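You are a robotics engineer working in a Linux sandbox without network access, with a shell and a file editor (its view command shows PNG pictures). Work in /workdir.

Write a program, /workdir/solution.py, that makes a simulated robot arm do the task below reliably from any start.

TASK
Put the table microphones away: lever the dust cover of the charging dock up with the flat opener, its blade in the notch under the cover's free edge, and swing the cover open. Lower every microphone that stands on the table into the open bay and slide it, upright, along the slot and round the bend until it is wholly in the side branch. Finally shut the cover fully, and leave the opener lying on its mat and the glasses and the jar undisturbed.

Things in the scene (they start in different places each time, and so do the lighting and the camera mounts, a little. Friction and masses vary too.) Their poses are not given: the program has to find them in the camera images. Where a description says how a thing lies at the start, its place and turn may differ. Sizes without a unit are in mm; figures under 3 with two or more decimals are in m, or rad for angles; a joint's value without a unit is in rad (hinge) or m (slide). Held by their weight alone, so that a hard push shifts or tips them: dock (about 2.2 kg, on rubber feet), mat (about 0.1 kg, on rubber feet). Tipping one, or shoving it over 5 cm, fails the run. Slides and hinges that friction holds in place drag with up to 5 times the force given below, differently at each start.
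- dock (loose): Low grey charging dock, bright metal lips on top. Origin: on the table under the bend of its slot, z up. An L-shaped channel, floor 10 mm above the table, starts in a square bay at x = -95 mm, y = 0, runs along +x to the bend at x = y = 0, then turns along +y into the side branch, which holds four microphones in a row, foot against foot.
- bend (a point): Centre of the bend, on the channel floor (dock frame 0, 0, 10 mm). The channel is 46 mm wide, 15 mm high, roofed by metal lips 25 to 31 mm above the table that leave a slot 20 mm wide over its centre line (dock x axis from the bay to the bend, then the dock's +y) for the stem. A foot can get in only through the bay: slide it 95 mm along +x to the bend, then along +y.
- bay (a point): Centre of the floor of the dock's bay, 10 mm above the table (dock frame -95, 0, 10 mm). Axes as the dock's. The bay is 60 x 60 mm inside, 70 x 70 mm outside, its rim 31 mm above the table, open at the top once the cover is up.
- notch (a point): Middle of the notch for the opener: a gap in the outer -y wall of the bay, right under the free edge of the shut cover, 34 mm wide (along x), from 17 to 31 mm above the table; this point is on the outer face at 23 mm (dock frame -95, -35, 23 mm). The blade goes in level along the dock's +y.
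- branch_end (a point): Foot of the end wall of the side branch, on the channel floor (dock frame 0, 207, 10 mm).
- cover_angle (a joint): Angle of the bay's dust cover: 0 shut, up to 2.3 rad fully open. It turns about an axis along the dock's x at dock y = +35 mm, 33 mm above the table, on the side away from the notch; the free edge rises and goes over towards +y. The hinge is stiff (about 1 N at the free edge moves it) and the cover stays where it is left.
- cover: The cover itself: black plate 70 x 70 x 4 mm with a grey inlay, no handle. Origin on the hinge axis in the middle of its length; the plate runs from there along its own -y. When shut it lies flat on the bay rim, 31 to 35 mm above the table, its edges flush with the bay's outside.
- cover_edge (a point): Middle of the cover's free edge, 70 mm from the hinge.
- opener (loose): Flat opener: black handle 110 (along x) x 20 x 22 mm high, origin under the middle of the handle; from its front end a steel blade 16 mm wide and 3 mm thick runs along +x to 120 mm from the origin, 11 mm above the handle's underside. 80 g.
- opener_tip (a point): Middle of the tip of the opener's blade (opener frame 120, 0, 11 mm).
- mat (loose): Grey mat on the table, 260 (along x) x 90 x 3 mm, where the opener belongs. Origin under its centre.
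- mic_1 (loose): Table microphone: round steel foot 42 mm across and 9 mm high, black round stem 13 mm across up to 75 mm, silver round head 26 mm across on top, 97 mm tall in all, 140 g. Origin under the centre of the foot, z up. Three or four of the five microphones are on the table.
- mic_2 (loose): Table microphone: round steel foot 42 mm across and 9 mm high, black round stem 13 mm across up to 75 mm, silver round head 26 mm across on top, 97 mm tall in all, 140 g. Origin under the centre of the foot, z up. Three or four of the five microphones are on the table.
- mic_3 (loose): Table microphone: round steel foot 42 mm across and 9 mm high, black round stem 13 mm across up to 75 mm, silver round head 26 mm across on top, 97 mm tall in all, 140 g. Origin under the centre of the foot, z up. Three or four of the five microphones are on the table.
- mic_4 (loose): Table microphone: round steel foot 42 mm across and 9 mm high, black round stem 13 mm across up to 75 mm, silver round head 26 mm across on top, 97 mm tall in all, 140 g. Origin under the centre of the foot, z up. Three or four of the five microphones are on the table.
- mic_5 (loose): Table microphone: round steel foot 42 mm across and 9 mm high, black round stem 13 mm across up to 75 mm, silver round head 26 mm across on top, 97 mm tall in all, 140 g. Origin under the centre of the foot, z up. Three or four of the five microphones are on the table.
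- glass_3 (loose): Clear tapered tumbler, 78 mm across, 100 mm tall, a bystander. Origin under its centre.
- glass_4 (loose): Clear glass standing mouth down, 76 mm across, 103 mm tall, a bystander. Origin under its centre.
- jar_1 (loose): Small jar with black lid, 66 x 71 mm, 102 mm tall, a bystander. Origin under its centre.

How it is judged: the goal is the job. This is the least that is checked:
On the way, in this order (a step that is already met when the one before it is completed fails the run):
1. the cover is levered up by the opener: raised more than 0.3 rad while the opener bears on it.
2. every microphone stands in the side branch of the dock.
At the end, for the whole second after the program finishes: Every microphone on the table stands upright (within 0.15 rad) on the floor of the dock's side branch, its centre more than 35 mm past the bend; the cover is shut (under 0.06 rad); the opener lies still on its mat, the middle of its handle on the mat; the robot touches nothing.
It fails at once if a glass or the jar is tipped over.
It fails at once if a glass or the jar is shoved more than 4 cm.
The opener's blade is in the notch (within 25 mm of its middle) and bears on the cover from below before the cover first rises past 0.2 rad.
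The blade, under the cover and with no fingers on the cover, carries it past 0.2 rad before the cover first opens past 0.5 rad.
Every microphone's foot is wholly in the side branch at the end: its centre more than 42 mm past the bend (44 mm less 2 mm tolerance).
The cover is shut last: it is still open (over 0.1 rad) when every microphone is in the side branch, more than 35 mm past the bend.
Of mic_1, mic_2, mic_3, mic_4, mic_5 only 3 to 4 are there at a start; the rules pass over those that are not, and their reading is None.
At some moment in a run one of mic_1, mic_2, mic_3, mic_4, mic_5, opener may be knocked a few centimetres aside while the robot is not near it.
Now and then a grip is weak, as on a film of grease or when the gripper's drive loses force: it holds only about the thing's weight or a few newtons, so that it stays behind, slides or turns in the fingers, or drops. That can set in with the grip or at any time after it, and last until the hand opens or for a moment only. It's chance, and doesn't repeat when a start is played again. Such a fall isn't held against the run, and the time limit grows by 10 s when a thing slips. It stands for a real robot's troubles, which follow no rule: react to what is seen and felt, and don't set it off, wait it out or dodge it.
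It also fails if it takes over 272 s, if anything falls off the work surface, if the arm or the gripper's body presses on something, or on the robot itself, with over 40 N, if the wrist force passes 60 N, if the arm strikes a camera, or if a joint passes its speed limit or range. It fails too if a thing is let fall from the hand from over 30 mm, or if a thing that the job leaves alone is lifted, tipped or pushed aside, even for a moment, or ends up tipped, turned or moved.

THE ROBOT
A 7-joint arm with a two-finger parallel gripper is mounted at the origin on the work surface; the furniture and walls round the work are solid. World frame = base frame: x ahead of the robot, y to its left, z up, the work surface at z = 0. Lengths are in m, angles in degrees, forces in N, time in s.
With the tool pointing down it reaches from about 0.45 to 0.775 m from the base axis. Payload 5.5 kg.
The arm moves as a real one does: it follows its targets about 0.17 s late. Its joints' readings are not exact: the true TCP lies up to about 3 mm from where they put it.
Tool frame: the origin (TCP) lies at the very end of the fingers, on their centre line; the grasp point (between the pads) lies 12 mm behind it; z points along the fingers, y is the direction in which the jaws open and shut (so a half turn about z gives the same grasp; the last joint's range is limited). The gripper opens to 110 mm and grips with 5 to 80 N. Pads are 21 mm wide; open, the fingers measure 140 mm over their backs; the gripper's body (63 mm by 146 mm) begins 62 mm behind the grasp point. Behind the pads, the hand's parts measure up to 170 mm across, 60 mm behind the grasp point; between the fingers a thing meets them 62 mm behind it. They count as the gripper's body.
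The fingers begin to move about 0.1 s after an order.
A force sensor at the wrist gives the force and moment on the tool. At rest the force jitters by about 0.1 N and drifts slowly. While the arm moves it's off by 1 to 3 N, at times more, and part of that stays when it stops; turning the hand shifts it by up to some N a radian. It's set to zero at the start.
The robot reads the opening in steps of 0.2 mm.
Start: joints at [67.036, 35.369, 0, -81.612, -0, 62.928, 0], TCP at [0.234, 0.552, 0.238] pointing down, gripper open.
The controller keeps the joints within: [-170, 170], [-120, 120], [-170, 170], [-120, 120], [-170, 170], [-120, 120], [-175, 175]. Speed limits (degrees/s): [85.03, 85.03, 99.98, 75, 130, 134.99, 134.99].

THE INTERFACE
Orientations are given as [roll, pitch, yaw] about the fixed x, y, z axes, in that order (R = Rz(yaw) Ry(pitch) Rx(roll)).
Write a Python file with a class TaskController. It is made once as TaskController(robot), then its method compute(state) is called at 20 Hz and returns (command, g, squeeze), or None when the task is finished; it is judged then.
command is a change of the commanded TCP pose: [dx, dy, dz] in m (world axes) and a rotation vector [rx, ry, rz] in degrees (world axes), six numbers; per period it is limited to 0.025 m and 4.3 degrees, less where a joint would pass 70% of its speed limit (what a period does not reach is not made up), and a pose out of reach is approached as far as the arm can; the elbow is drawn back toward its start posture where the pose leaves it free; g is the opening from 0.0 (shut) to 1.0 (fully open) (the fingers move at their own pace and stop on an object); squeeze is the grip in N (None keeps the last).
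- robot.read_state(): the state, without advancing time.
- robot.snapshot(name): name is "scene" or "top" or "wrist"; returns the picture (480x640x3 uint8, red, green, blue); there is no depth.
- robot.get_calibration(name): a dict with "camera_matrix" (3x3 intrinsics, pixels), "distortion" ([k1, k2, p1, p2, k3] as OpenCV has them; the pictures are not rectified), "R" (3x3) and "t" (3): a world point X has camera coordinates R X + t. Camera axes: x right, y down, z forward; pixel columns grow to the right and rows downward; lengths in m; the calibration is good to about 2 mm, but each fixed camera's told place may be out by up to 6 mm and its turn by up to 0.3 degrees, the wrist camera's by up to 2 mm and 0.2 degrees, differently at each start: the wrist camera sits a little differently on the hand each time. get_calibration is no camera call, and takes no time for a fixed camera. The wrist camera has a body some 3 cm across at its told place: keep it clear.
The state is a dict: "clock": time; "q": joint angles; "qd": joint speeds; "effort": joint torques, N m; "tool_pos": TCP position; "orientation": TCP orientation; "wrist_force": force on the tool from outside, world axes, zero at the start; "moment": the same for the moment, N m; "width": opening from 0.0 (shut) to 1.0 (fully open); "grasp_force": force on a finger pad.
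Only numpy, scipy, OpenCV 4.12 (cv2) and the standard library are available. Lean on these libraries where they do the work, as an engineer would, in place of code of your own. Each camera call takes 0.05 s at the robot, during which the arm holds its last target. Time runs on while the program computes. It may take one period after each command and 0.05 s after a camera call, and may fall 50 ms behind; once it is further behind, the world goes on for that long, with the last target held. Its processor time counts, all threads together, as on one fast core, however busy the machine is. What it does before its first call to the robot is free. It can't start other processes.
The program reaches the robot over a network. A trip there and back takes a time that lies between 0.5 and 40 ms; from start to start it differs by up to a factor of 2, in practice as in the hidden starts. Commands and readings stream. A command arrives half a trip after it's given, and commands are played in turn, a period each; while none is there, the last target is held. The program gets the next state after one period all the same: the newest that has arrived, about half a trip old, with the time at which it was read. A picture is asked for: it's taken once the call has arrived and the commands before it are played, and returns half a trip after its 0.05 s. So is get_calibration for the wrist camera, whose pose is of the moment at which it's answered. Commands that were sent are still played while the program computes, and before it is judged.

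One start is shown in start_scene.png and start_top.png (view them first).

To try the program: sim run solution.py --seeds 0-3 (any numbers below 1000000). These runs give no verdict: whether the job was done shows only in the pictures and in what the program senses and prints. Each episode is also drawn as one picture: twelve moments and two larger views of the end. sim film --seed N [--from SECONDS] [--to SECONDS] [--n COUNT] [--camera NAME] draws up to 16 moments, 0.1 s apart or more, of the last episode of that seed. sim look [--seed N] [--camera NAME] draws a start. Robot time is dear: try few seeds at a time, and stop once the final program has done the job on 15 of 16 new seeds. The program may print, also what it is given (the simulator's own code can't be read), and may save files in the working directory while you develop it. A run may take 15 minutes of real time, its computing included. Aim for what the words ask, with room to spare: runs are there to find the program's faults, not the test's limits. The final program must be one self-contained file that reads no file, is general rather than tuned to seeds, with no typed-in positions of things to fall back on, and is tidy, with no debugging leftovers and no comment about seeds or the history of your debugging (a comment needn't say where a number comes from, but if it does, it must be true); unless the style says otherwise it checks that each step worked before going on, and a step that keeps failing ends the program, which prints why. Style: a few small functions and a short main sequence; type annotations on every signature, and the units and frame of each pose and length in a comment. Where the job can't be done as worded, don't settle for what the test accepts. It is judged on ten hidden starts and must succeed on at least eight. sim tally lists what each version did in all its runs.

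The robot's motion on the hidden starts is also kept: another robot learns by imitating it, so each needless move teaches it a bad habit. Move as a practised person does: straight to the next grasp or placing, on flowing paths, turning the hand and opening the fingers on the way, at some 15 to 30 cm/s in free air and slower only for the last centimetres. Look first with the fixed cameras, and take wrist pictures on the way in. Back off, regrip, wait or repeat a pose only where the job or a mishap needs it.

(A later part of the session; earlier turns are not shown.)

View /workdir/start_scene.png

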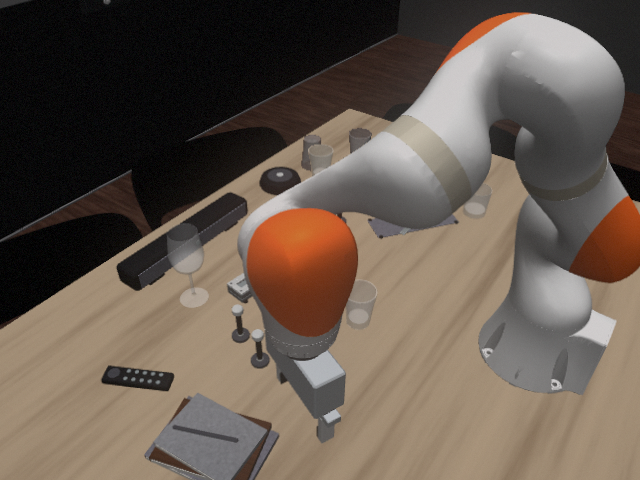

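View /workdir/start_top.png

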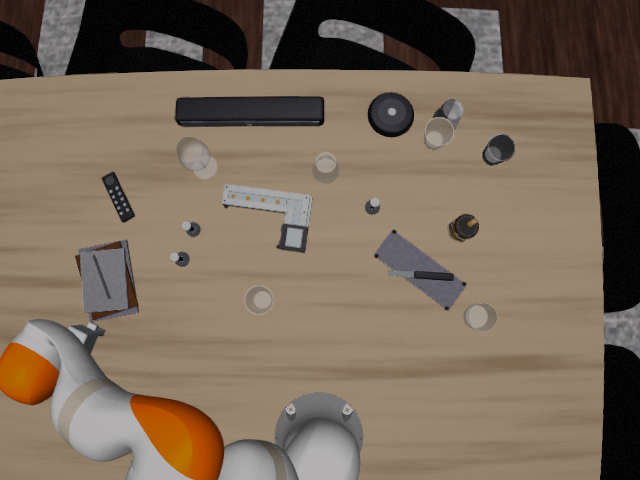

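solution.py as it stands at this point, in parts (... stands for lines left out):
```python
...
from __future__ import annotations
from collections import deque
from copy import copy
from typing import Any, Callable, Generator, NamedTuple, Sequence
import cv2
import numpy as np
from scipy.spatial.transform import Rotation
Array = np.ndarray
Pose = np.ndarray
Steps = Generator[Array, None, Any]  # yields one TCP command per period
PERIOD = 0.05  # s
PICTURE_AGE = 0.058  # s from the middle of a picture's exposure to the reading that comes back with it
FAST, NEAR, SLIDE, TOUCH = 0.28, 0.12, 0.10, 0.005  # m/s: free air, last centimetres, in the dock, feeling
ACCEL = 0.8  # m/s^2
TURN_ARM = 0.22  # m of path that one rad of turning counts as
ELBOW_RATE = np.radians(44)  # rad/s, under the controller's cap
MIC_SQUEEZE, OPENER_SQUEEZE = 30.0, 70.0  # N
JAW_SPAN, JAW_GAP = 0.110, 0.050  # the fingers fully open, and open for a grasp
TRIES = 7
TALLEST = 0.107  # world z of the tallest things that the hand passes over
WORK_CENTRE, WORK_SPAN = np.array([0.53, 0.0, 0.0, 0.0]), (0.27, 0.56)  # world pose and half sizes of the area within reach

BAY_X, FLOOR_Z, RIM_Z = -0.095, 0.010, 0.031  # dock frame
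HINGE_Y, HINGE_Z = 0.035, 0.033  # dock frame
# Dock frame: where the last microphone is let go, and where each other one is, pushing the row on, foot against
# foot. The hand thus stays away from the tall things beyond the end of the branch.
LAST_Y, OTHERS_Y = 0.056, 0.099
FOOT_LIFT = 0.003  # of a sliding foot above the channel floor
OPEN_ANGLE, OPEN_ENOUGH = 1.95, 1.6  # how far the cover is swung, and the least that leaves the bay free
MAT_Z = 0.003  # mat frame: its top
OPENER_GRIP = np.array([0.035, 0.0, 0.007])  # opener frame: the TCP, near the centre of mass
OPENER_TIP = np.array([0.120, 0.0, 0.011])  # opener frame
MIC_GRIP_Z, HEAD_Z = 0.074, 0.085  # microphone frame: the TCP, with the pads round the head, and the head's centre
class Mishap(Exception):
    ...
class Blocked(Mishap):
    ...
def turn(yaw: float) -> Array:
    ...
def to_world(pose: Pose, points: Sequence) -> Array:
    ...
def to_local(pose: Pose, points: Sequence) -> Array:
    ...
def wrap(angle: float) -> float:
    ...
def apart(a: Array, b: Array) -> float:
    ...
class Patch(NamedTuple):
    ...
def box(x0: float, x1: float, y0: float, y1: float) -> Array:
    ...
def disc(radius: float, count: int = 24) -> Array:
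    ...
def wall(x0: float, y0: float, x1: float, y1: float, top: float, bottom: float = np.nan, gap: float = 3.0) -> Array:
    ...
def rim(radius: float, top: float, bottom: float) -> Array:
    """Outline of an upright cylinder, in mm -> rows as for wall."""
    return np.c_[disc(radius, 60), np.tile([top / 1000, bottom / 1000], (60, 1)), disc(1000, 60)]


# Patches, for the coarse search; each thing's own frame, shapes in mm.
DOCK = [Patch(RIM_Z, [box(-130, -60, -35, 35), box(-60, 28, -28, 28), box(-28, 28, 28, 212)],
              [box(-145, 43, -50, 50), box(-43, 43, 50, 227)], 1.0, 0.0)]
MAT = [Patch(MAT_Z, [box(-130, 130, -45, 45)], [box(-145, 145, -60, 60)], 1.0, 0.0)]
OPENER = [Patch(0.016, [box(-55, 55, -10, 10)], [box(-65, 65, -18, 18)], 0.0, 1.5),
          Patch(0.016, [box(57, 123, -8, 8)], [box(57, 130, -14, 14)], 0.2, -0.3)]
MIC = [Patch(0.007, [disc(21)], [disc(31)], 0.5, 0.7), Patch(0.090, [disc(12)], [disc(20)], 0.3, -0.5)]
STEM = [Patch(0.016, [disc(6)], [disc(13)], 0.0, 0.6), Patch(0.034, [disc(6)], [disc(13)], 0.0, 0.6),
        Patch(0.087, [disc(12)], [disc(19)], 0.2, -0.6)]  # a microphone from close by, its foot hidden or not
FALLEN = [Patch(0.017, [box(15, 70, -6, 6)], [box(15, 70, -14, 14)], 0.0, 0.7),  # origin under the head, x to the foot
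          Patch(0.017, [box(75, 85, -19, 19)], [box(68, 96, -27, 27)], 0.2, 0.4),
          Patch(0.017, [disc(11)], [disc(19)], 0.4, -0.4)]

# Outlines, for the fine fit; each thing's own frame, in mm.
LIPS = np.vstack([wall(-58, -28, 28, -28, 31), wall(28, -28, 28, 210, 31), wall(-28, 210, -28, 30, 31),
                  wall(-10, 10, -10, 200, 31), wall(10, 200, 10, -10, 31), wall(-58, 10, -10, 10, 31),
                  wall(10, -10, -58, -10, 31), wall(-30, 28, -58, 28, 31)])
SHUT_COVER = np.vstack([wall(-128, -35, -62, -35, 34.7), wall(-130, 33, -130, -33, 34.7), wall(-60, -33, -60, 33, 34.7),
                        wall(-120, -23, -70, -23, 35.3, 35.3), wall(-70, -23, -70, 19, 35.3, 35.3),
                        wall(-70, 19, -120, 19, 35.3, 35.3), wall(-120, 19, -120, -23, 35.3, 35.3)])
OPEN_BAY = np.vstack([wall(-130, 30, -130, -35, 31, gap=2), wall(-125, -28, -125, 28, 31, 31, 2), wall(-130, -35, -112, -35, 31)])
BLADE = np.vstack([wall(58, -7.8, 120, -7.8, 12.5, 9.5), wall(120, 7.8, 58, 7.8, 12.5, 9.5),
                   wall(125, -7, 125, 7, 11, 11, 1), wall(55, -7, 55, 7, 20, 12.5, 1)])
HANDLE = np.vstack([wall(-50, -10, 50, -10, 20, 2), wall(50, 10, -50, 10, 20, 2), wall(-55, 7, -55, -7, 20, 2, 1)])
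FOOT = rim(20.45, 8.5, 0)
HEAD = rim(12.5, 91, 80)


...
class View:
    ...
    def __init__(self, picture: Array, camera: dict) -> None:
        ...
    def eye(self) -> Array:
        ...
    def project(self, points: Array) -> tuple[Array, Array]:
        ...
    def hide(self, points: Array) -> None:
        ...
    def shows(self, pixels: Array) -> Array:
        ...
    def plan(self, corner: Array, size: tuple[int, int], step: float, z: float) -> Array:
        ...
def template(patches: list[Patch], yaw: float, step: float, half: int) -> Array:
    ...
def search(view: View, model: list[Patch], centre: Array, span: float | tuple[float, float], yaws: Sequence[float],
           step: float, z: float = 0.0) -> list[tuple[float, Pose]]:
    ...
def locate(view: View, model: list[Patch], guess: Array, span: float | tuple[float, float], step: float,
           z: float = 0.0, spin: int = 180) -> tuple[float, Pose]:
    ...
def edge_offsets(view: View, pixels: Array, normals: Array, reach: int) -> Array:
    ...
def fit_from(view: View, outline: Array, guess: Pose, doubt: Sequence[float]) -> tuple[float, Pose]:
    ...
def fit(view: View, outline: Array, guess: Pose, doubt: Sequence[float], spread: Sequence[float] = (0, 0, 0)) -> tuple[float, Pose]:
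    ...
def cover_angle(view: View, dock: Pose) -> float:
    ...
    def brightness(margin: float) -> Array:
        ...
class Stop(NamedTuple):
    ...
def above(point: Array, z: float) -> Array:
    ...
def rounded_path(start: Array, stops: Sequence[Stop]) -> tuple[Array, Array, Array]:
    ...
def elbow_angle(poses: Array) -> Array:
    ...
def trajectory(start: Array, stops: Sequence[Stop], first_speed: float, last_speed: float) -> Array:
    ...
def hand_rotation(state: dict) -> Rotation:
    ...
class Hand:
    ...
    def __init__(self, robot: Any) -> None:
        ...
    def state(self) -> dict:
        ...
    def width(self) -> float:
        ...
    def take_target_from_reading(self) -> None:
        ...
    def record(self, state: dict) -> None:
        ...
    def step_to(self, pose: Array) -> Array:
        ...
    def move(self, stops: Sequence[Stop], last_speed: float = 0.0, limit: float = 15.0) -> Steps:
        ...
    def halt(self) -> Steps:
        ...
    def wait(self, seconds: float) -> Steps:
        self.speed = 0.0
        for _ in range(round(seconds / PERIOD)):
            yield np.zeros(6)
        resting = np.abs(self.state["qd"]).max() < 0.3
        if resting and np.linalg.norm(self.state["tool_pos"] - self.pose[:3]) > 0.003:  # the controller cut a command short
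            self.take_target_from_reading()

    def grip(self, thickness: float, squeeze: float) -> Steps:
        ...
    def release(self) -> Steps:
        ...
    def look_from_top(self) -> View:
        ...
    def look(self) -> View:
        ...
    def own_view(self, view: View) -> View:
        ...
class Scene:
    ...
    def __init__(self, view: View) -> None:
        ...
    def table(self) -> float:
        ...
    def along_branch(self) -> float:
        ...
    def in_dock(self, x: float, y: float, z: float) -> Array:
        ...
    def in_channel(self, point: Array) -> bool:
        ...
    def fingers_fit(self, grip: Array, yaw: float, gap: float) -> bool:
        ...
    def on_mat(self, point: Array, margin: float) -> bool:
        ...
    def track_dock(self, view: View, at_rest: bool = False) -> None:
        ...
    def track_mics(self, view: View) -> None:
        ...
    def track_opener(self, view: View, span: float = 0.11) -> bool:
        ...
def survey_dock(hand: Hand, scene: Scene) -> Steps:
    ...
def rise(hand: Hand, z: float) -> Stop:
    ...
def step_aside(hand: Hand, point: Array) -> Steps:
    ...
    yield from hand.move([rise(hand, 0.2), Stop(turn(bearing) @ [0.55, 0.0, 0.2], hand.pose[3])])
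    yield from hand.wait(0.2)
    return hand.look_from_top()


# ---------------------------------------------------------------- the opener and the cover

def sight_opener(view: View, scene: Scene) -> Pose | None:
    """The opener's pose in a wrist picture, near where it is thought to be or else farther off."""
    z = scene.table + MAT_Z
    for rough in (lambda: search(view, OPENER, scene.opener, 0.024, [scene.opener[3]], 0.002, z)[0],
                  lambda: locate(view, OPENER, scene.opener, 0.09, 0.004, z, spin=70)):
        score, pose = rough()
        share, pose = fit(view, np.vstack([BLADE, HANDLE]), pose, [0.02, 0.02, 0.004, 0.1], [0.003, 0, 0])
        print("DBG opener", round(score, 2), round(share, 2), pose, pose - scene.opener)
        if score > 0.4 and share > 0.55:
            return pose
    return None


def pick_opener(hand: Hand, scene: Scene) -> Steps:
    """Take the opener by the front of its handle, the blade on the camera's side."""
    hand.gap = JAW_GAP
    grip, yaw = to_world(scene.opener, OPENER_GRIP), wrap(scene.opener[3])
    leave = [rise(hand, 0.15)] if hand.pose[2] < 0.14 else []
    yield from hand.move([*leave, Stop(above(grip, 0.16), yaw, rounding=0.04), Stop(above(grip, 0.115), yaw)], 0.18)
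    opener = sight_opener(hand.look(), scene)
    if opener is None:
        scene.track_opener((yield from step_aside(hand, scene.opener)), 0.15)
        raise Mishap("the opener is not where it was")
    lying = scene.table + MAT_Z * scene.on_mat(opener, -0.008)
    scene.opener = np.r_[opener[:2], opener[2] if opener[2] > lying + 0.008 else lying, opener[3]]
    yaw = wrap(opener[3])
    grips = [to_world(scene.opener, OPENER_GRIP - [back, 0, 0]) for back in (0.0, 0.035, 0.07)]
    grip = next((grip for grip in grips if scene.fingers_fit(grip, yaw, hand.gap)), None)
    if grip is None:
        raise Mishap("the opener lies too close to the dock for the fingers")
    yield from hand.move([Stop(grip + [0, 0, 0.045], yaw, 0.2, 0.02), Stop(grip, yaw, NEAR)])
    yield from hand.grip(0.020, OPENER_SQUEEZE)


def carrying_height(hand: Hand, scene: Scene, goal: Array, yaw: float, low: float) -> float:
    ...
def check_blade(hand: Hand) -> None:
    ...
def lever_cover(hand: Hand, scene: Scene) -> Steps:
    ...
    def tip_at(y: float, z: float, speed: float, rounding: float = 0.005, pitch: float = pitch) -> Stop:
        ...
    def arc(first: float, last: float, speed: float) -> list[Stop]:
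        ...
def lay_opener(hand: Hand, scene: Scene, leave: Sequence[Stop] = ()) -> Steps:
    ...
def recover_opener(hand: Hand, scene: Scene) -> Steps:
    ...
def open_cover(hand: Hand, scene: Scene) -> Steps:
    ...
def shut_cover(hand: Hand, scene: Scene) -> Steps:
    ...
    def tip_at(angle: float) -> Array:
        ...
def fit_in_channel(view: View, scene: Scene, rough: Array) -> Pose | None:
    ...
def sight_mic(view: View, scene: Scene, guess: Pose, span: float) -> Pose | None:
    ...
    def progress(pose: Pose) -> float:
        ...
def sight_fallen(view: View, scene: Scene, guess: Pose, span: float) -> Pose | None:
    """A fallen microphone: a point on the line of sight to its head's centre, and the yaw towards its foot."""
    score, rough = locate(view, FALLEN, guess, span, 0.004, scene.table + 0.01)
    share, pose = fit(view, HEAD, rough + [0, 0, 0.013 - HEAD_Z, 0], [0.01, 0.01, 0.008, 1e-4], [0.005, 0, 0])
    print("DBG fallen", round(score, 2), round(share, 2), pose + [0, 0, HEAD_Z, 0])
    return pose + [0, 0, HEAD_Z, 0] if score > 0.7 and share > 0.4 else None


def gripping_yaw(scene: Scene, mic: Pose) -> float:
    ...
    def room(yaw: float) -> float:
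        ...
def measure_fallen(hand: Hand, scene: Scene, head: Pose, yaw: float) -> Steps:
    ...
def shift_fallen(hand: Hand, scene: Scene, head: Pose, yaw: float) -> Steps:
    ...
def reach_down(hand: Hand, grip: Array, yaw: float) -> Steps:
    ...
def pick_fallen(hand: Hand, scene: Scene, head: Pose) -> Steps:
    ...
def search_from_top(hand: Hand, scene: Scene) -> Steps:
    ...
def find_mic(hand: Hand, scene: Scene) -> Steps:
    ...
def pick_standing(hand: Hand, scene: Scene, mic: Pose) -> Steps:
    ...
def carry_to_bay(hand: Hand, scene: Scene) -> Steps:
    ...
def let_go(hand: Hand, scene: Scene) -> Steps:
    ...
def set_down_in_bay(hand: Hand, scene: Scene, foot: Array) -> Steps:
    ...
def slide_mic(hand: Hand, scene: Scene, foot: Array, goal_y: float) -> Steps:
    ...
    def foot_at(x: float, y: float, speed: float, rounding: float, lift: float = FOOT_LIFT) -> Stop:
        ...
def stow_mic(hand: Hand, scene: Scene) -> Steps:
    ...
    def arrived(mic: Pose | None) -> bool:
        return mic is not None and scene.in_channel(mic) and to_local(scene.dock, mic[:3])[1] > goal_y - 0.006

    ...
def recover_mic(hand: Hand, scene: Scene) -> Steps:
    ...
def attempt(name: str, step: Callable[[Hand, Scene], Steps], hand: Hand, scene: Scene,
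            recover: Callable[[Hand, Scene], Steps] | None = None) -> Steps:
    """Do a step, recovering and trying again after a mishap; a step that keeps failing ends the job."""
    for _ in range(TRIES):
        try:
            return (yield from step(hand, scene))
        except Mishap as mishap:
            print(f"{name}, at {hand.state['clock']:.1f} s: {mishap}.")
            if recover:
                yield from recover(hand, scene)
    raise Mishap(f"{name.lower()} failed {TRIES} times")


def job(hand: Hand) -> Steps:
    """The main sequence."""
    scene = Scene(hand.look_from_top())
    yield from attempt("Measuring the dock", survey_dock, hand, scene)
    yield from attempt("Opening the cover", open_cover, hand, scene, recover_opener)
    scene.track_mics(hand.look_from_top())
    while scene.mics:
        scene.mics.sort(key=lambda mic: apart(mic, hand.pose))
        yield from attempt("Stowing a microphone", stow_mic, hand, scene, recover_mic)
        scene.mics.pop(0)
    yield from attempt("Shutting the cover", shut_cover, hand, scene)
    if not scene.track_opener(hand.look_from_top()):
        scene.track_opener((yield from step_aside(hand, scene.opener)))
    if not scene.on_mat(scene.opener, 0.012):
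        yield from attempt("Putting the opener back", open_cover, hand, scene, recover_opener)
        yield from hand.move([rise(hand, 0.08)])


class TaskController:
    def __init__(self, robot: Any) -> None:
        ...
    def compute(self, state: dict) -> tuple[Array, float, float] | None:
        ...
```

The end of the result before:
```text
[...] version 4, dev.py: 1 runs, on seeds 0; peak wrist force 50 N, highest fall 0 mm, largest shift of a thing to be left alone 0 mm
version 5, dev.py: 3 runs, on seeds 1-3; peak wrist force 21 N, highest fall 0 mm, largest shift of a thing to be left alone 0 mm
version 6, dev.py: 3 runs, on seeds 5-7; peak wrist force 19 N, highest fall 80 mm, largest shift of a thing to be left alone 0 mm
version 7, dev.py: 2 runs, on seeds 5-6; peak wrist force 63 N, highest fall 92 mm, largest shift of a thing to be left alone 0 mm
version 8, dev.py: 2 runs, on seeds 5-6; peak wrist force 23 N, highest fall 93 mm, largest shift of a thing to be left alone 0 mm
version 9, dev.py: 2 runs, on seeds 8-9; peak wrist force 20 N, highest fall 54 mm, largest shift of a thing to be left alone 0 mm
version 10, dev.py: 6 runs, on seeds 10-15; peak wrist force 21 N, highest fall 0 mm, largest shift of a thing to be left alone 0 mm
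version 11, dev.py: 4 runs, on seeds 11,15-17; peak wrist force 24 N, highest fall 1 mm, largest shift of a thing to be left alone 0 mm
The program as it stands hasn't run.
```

```bash
cd /workdir && sed -n '635,765p' solution.py
```

```text
def lever_cover(hand: Hand, scene: Scene) -> Steps:
    """Put the blade into the notch, lever the cover up, and swing it open on an arc about the hinge."""
    yaw = scene.along_branch
    # With a microphone under the gripper's body, the handle is raised a little so that the body clears its head.
    crowded = any(np.all(np.abs(to_local(scene.dock, mic[:3])[:2] - [BAY_X, -0.135]) < [0.10, 0.08]) for mic in scene.mics)
    pitch = 0.1 * crowded
    reach = Rotation.from_euler("ZY", [yaw, pitch]).apply(OPENER_TIP - OPENER_GRIP)

    def tip_at(y: float, z: float, speed: float, rounding: float = 0.005, pitch: float = pitch) -> Stop:
        return Stop(scene.in_dock(BAY_X, y, z) - reach, yaw, speed, rounding, pitch)

    def arc(first: float, last: float, speed: float) -> list[Stop]:
        return [tip_at(HINGE_Y - 0.054 * np.cos(a), HINGE_Z + 0.054 * np.sin(a), speed) for a in np.linspace(first, last, 8)]

    ready = tip_at(-0.064, 0.024, 0.15, 0.012)
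    high = carrying_height(hand, scene, ready.at, yaw, 0.055)
    yield from hand.move([rise(hand, high), Stop(above(ready.at, high), yaw, rounding=0.03, pitch=pitch),
                          ready._replace(at=ready.at + [0, 0, 0.012])], NEAR)
    check_blade(hand)
    yield from hand.move([ready, tip_at(-0.019, 0.024, 0.06, 0.003), *arc(-0.05, 0.65, 0.06)], 0.06, limit=14)
    scene.cover = cover_angle(hand.look(), scene.dock)
    print("DBG cover", scene.cover)
    if scene.cover < 0.3:
        raise Mishap("the cover did not rise")
    yield from hand.move(arc(0.8, OPEN_ANGLE, SLIDE), limit=14)
    yield from hand.wait(0.1)
    view = hand.look()
    if cover_angle(view, scene.dock) > 1.0:
        scene.track_dock(view, at_rest=True)
    scene.cover = cover_angle(view, scene.dock)
    print("DBG cover", scene.cover)
    if scene.cover < OPEN_ENOUGH:
        raise Mishap("the cover did not swing open")


def lay_opener(hand: Hand, scene: Scene, leave: Sequence[Stop] = ()) -> Steps:
    """Lay the opener along the middle of its mat, with a grip light enough to let it settle flat."""
    yaw = hand.pose[3] + wrap(2 * (scene.mat[3] - hand.pose[3])) / 2
    opener = np.r_[scene.mat[:2], scene.table + MAT_Z, yaw]
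    grip = to_world(opener, OPENER_GRIP)
    high = carrying_height(hand, scene, grip, yaw, 0.07)
    if high > hand.pose[2] + 0.01 and not leave:
        leave = [rise(hand, high)]
    yield from hand.move([*leave, Stop(above(grip, high), yaw, rounding=0.035), Stop(grip + [0, 0, 0.025], yaw)], NEAR)
    hand.squeeze, scene.opener = 10.0, opener
    yield from hand.move([Stop(grip + [0, 0, 0.001], yaw, 0.07)], limit=30)
    yield from hand.release()


def recover_opener(hand: Hand, scene: Scene) -> Steps:
    """After a mishap: draw the opener out and lay it down for a fresh grip, or note where it fell."""
    try:
        if hand.held:
            back = to_world(hand.pose, [-0.07, 0.0, 0.008])
            high = carrying_height(hand, scene, scene.mat[:3], hand.pose[3], 0.08)
            yield from lay_opener(hand, scene, [Stop(back, hand.pose[3], 0.08, 0.01), Stop(above(back, max(high, back[2])), hand.pose[3], rounding=0.02)])
            return
    except Mishap as mishap:
        print(f"Laying the opener down: {mishap}.")
    if hand.gap == 0.0:
        yield from hand.release()
        scene.opener = np.r_[to_world(hand.parted, -OPENER_GRIP)[:2], scene.table + MAT_Z, hand.parted[3]]


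def open_cover(hand: Hand, scene: Scene) -> Steps:
    """Fetch the opener, open the cover with it unless it is open, and put the opener back."""
    yield from pick_opener(hand, scene)
    if scene.cover < OPEN_ENOUGH:
        yield from lever_cover(hand, scene)
    yield from lay_opener(hand, scene)


def shut_cover(hand: Hand, scene: Scene) -> Steps:
    """Sweep the cover over with the shut fingers, feel it land on the rim, and look that it lies flat."""
    yaw, x = scene.along_branch, BAY_X + 0.012  # dock x of the fingers: the side away from whatever stands by the bay

    def tip_at(angle: float) -> Array:
        return scene.in_dock(x, HINGE_Y + 0.0105 - 0.06 * np.cos(angle), HINGE_Z + 0.002 + 0.06 * np.sin(angle))

    first = scene.cover + 0.35
    yield from hand.move([Stop(above(hand.pose, max(hand.pose[2], TALLEST + 0.018)), yaw)], 0.18)
    hand.gap = 0.0
    yield from hand.move([rise(hand, TALLEST + 0.035), Stop(above(tip_at(first), TALLEST + 0.025), yaw, rounding=0.02),
                          Stop(tip_at(first), yaw, 0.15)], 0.08)
    sweep = [Stop(tip_at(angle), yaw, NEAR if angle > 0.25 else 0.04, 0.005) for angle in np.linspace(first, 0.055, 14)[1:]]
    try:
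        yield from hand.move(sweep, TOUCH, limit=18)
        yield from hand.move([Stop(above(hand.pose, scene.table + RIM_Z - 0.001), yaw, TOUCH)], limit=9)
    except Blocked:
        pass
    print("DBG pressed", hand.pose[2] - scene.table)
    yield from hand.move([Stop(above(hand.pose, TALLEST + 0.013), yaw)], limit=40)
    yield from hand.wait(0.2)
    view = hand.look()
    share, cover = fit(view, SHUT_COVER, scene.dock, [0.001, 0.001, 0.005, 0.005])
    print("DBG shut", share, cover - scene.dock, cover_angle(view, scene.dock))
    if share < 0.6 or cover[2] > scene.table + 0.0018:
        scene.cover = cover_angle(view, scene.dock)
        raise Mishap("the cover is not flat")


# ---------------------------------------------------------------- the microphones

def fit_in_channel(view: View, scene: Scene, rough: Array) -> Pose | None:
    """A microphone standing in the channel near a world point, by its head: the lips hide its foot."""
    guess = np.r_[rough[:2], scene.table + FLOOR_Z, scene.dock[3]]
    share, mic = fit(view, HEAD, guess, [0.004, 0.004, 1e-4, 1e-4], [0, 0.004, 0])
    print("DBG mic in", round(share, 2), to_local(scene.dock, mic[:3]))
    return mic if share > 0.4 else None


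def sight_mic(view: View, scene: Scene, guess: Pose, span: float) -> Pose | None:
    """The next microphone, standing, in a wrist picture: the hindmost in the channel, or else the nearest to guess."""
    entered = scene.in_channel(guess)
    z = scene.table + FLOOR_Z * entered
    found = [pose for model in (STEM, MIC) for score, pose in search(view, model, guess, span, [0.0], 0.002, z)[:4] if score > 0.4]

    def progress(pose: Pose) -> float:
        return to_local(scene.dock, pose[:3])[1]

    for rough in sorted((pose for pose in found if scene.in_channel(pose) and (entered or progress(pose) < 0.03)), key=progress):
        if (mic := fit_in_channel(view, scene, rough)) is not None:
            return mic
    for rough in sorted((pose for pose in found if not scene.in_channel(pose)), key=lambda pose: apart(pose, guess)):
        share, mic = fit(view, np.vstack([FOOT, HEAD]), rough, [0.01, 0.01, 0.005, 1e-4])
        if share > .3: print("DBG mic", round(share, 2), mic - guess)
        if share > 0.5:
            ground = scene.table + MAT_Z * scene.on_mat(mic, -0.01)
            return np.r_[mic[:2], mic[2] if mic[2] > ground + 0.008 else ground, 0.0]
    return None
```

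```bash
cd /workdir && cat > e1.py <<'EOF'
exec(open('edlib.py').read())
rep('''                   wall(125, -7, 125, 7, 11, 11, 1), wall(55, -7, 55, 7, 20, 12.5, 1)])''',
'''                   wall(125, -7, 125, 7, 11, 11, 1), wall(120, -7, 120, 7, 12.5, 12.5, 1),
                   wall(55, -7, 55, 7, 20, 12.5, 1)])''')
between('def sight_opener','def pick_opener','''def sight_opener(view: View, scene: Scene, span: float) -> Pose | None:
    """The opener's world pose in a wrist picture, within span of where it is thought to be."""
    z = scene.table + MAT_Z
    if span < 0.03:
        score, rough = search(view, OPENER, scene.opener, span, [scene.opener[3]], 0.002, z)[0]
    else:
        score, rough = locate(view, OPENER, scene.opener, span, 0.004, z, spin=70)
    share, pose = fit(view, np.vstack([BLADE, HANDLE]), rough, [0.02, 0.02, 0.004, 0.1], [0.004, 0, 0])
    print("DBG opener", round(score, 2), round(share, 2), pose, pose - scene.opener)
    return pose if score > 0.4 and share > 0.6 else None


''')
rep('''    opener = sight_opener(hand.look(), scene)
''','''    view = hand.look()
    opener = sight_opener(view, scene, 0.024)
    if opener is None:
        opener = sight_opener(view, scene, 0.09)
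''')
rep('''        resting = np.abs(self.state["qd"]).max() < 0.3
        if resting and np.linalg.norm(self.state["tool_pos"] - self.pose[:3]) > 0.003:  # the controller cut a command short
''','''        resting = np.abs(self.state["qd"]).max() < 0.3
        off = np.linalg.norm(self.state["tool_pos"] - self.pose[:3])
        askew = (hand_rotation(self.state) * self.rotation.inv()).magnitude()
        if resting and (off > 0.003 or askew > 0.035):  # the controller has cut a command short
''')
rep('''    if hand.gap == 0.0:
        yield from hand.release()
        scene.opener''','''    if hand.gap == 0.0 and not (hand.held and hand.pose[2] > scene.table + 0.03):
        yield from hand.release()
        scene.opener''')
between('def open_cover','def shut_cover','''def open_cover(hand: Hand, scene: Scene) -> Steps:
    """Fetch the opener, open the cover with it unless it is open, and put the opener back."""
    if not hand.held:
        yield from pick_opener(hand, scene)
    if scene.cover < OPEN_ENOUGH:
        yield from lever_cover(hand, scene)
    yield from lay_opener(hand, scene)


def tidy_opener(hand: Hand, scene: Scene) -> Steps:
    """See that the opener lies on its mat, and put it back if it has been knocked off."""
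    if not hand.held:
        if not scene.track_opener(hand.look_from_top()):
            if not scene.track_opener((yield from step_aside(hand, scene.opener)), 0.15):
                raise Mishap("the top camera does not show the opener")
        if scene.on_mat(scene.opener, 0.012):
            return
        yield from pick_opener(hand, scene)
    yield from lay_opener(hand, scene)
    yield from hand.move([rise(hand, 0.08)])


''')
between('    if not scene.track_opener(hand.look_from_top()):\n        scene.track_opener((yield from step_aside(hand, scene.opener)))','\n\nclass TaskController','''    yield from attempt("Checking the opener", tidy_opener, hand, scene, recover_opener)
''')
rep('''    for rough in sorted((pose for pose in found if scene.in_channel(pose) and (entered or progress(pose) < 0.03)), key=progress):
''','''    farthest = 0.03 + (max(progress(guess), 0.0) if entered and guess[2] < 0.05 else 0.0)  # beyond stand the stowed ones
    for rough in sorted((pose for pose in found if scene.in_channel(pose) and progress(pose) < farthest), key=progress):
''')
rep('score > 0.7 and share > 0.4 else None','score > 0.75 and share > 0.5 else None')
rep('0.056, 0.099','0.056, 0.100')
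rep('goal_y - 0.006','goal_y - 0.008')
between('    for _ in range(TRIES):','\n\ndef job','''    for tries in range(1, TRIES + 1):
        try:
            return (yield from step(hand, scene))
        except Mishap as mishap:
            print(f"{name}, at {hand.state['clock']:.1f} s: {mishap}.")
            if tries == TRIES:
                raise Mishap(f"{name.lower()} failed {TRIES} times, the last time because {mishap}") from None
        if recover:
            yield from recover(hand, scene)
''')
save()
EOF
python3 e1.py; ls -t d | head -30; sed -n 1,40p show.py
```

```text
rec_722323004583.pkl
rec_723191430058.pkl
rec_722331425607.pkl
rec_723313844967.pkl
rec_496669601151.pkl
rec_506148549739.pkl
rec_408851522860.pkl
rec_408829432870.pkl
rec_408346759656.pkl
rec_407814256082.pkl
rec_165022761667.pkl
rec_165015226288.pkl
rec_927943171358.pkl
rec_927049701164.pkl
run_697520963457.pkl
run_296798481159.pkl
run_283478427288.pkl
run_280197391516.pkl
run_148440693244.pkl
run_141608696887.pkl
run_116477784131.pkl
run_662453294918.pkl
start_1799228212146549714.pkl
start_1799228212123575015.pkl
start_1799228209346298408.pkl
start_1799228205201263854.pkl
start_1799228205043234224.pkl
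start_1799228205031008342.pkl
start_1799228200513672250.pkl
start_1799228196028335562.pkl
import pickle,sys,numpy as np,cv2
from ld import load;log,views=load(sys.argv[1])
t0,t1=(float(sys.argv[2]),float(sys.argv[3])) if len(sys.argv)>3 else (0,999)
I=[]
for i,v in enumerate(views):
    if not t0<=v['t']<=t1: continue
    im=v['im'][...,::-1].copy();cv2.putText(im,'%d t=%.1f'%(i,v['t']),(5,20),0,.7,(0,0,255),2);I.append(im)
n=4 if len(I)>9 else 3
while len(I)%n or not I:I.append(np.zeros((480,640,3),'u1'))
M=np.vstack([np.hstack(I[i:i+n]) for i in range(0,len(I),n)]);cv2.imwrite('m.png',cv2.resize(M,None,fx=3/n,fy=3/n,interpolation=cv2.INTER_AREA))
L=[l for l in log if t0<=l[0]['clock']<=t1];T=np.array([l[0]['clock'] for l in L]);W=1900
P=np.array([l[0]['tool_pos'] for l in L]);sp=np.r_[0,np.linalg.norm(np.diff(P,axis=0),axis=1)/np.maximum(np.diff(T),1e-3)]
rows=[('F',np.array([l[0]['wrist_force'] for l in L]),-20,20,5),('M',np.array([l[0]['moment'] for l in L]),-2,2,.5),('speed,z',np.c_[sp,P[:,2]],0,.35,.05),('width mm, grasp N',np.array([[l[0]['width']*110,l[0]['grasp_force']] for l in L]),0,90,10)]
G=[]
for name,A,lo,hi,d in rows:
    g=np.full((260,W,3),255,'u1');X=(T-T[0])/(T[-1]-T[0])*W
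    for y in np.arange(lo,hi,d):Y=int((hi-y)/(hi-lo)*260);cv2.line(g,(0,Y),(W,Y),(220,)*3);cv2.putText(g,'%g'%round(y,2),(0,Y),0,.35,0)
    for t in np.arange(np.ceil(T[0]),T[-1],2 if T[-1]-T[0]>25 else 1):x=int((t-T[0])/(T[-1]-T[0])*W);cv2.line(g,(x,0),(x,260),(220,)*3);cv2.putText(g,'%g'%t,(x,255),0,.35,0)
    for k in range(A.shape[1]):cv2.polylines(g,[np.c_[X,(hi-A[:,k])/(hi-lo)*260].astype('i4')],0,[(0,0,255),(0,160,0),(255,0,0)][k])
    cv2.putText(g,name,(40,15),0,.5,0);G.append(g)
cv2.imwrite('m2.png',np.vstack(G))
```

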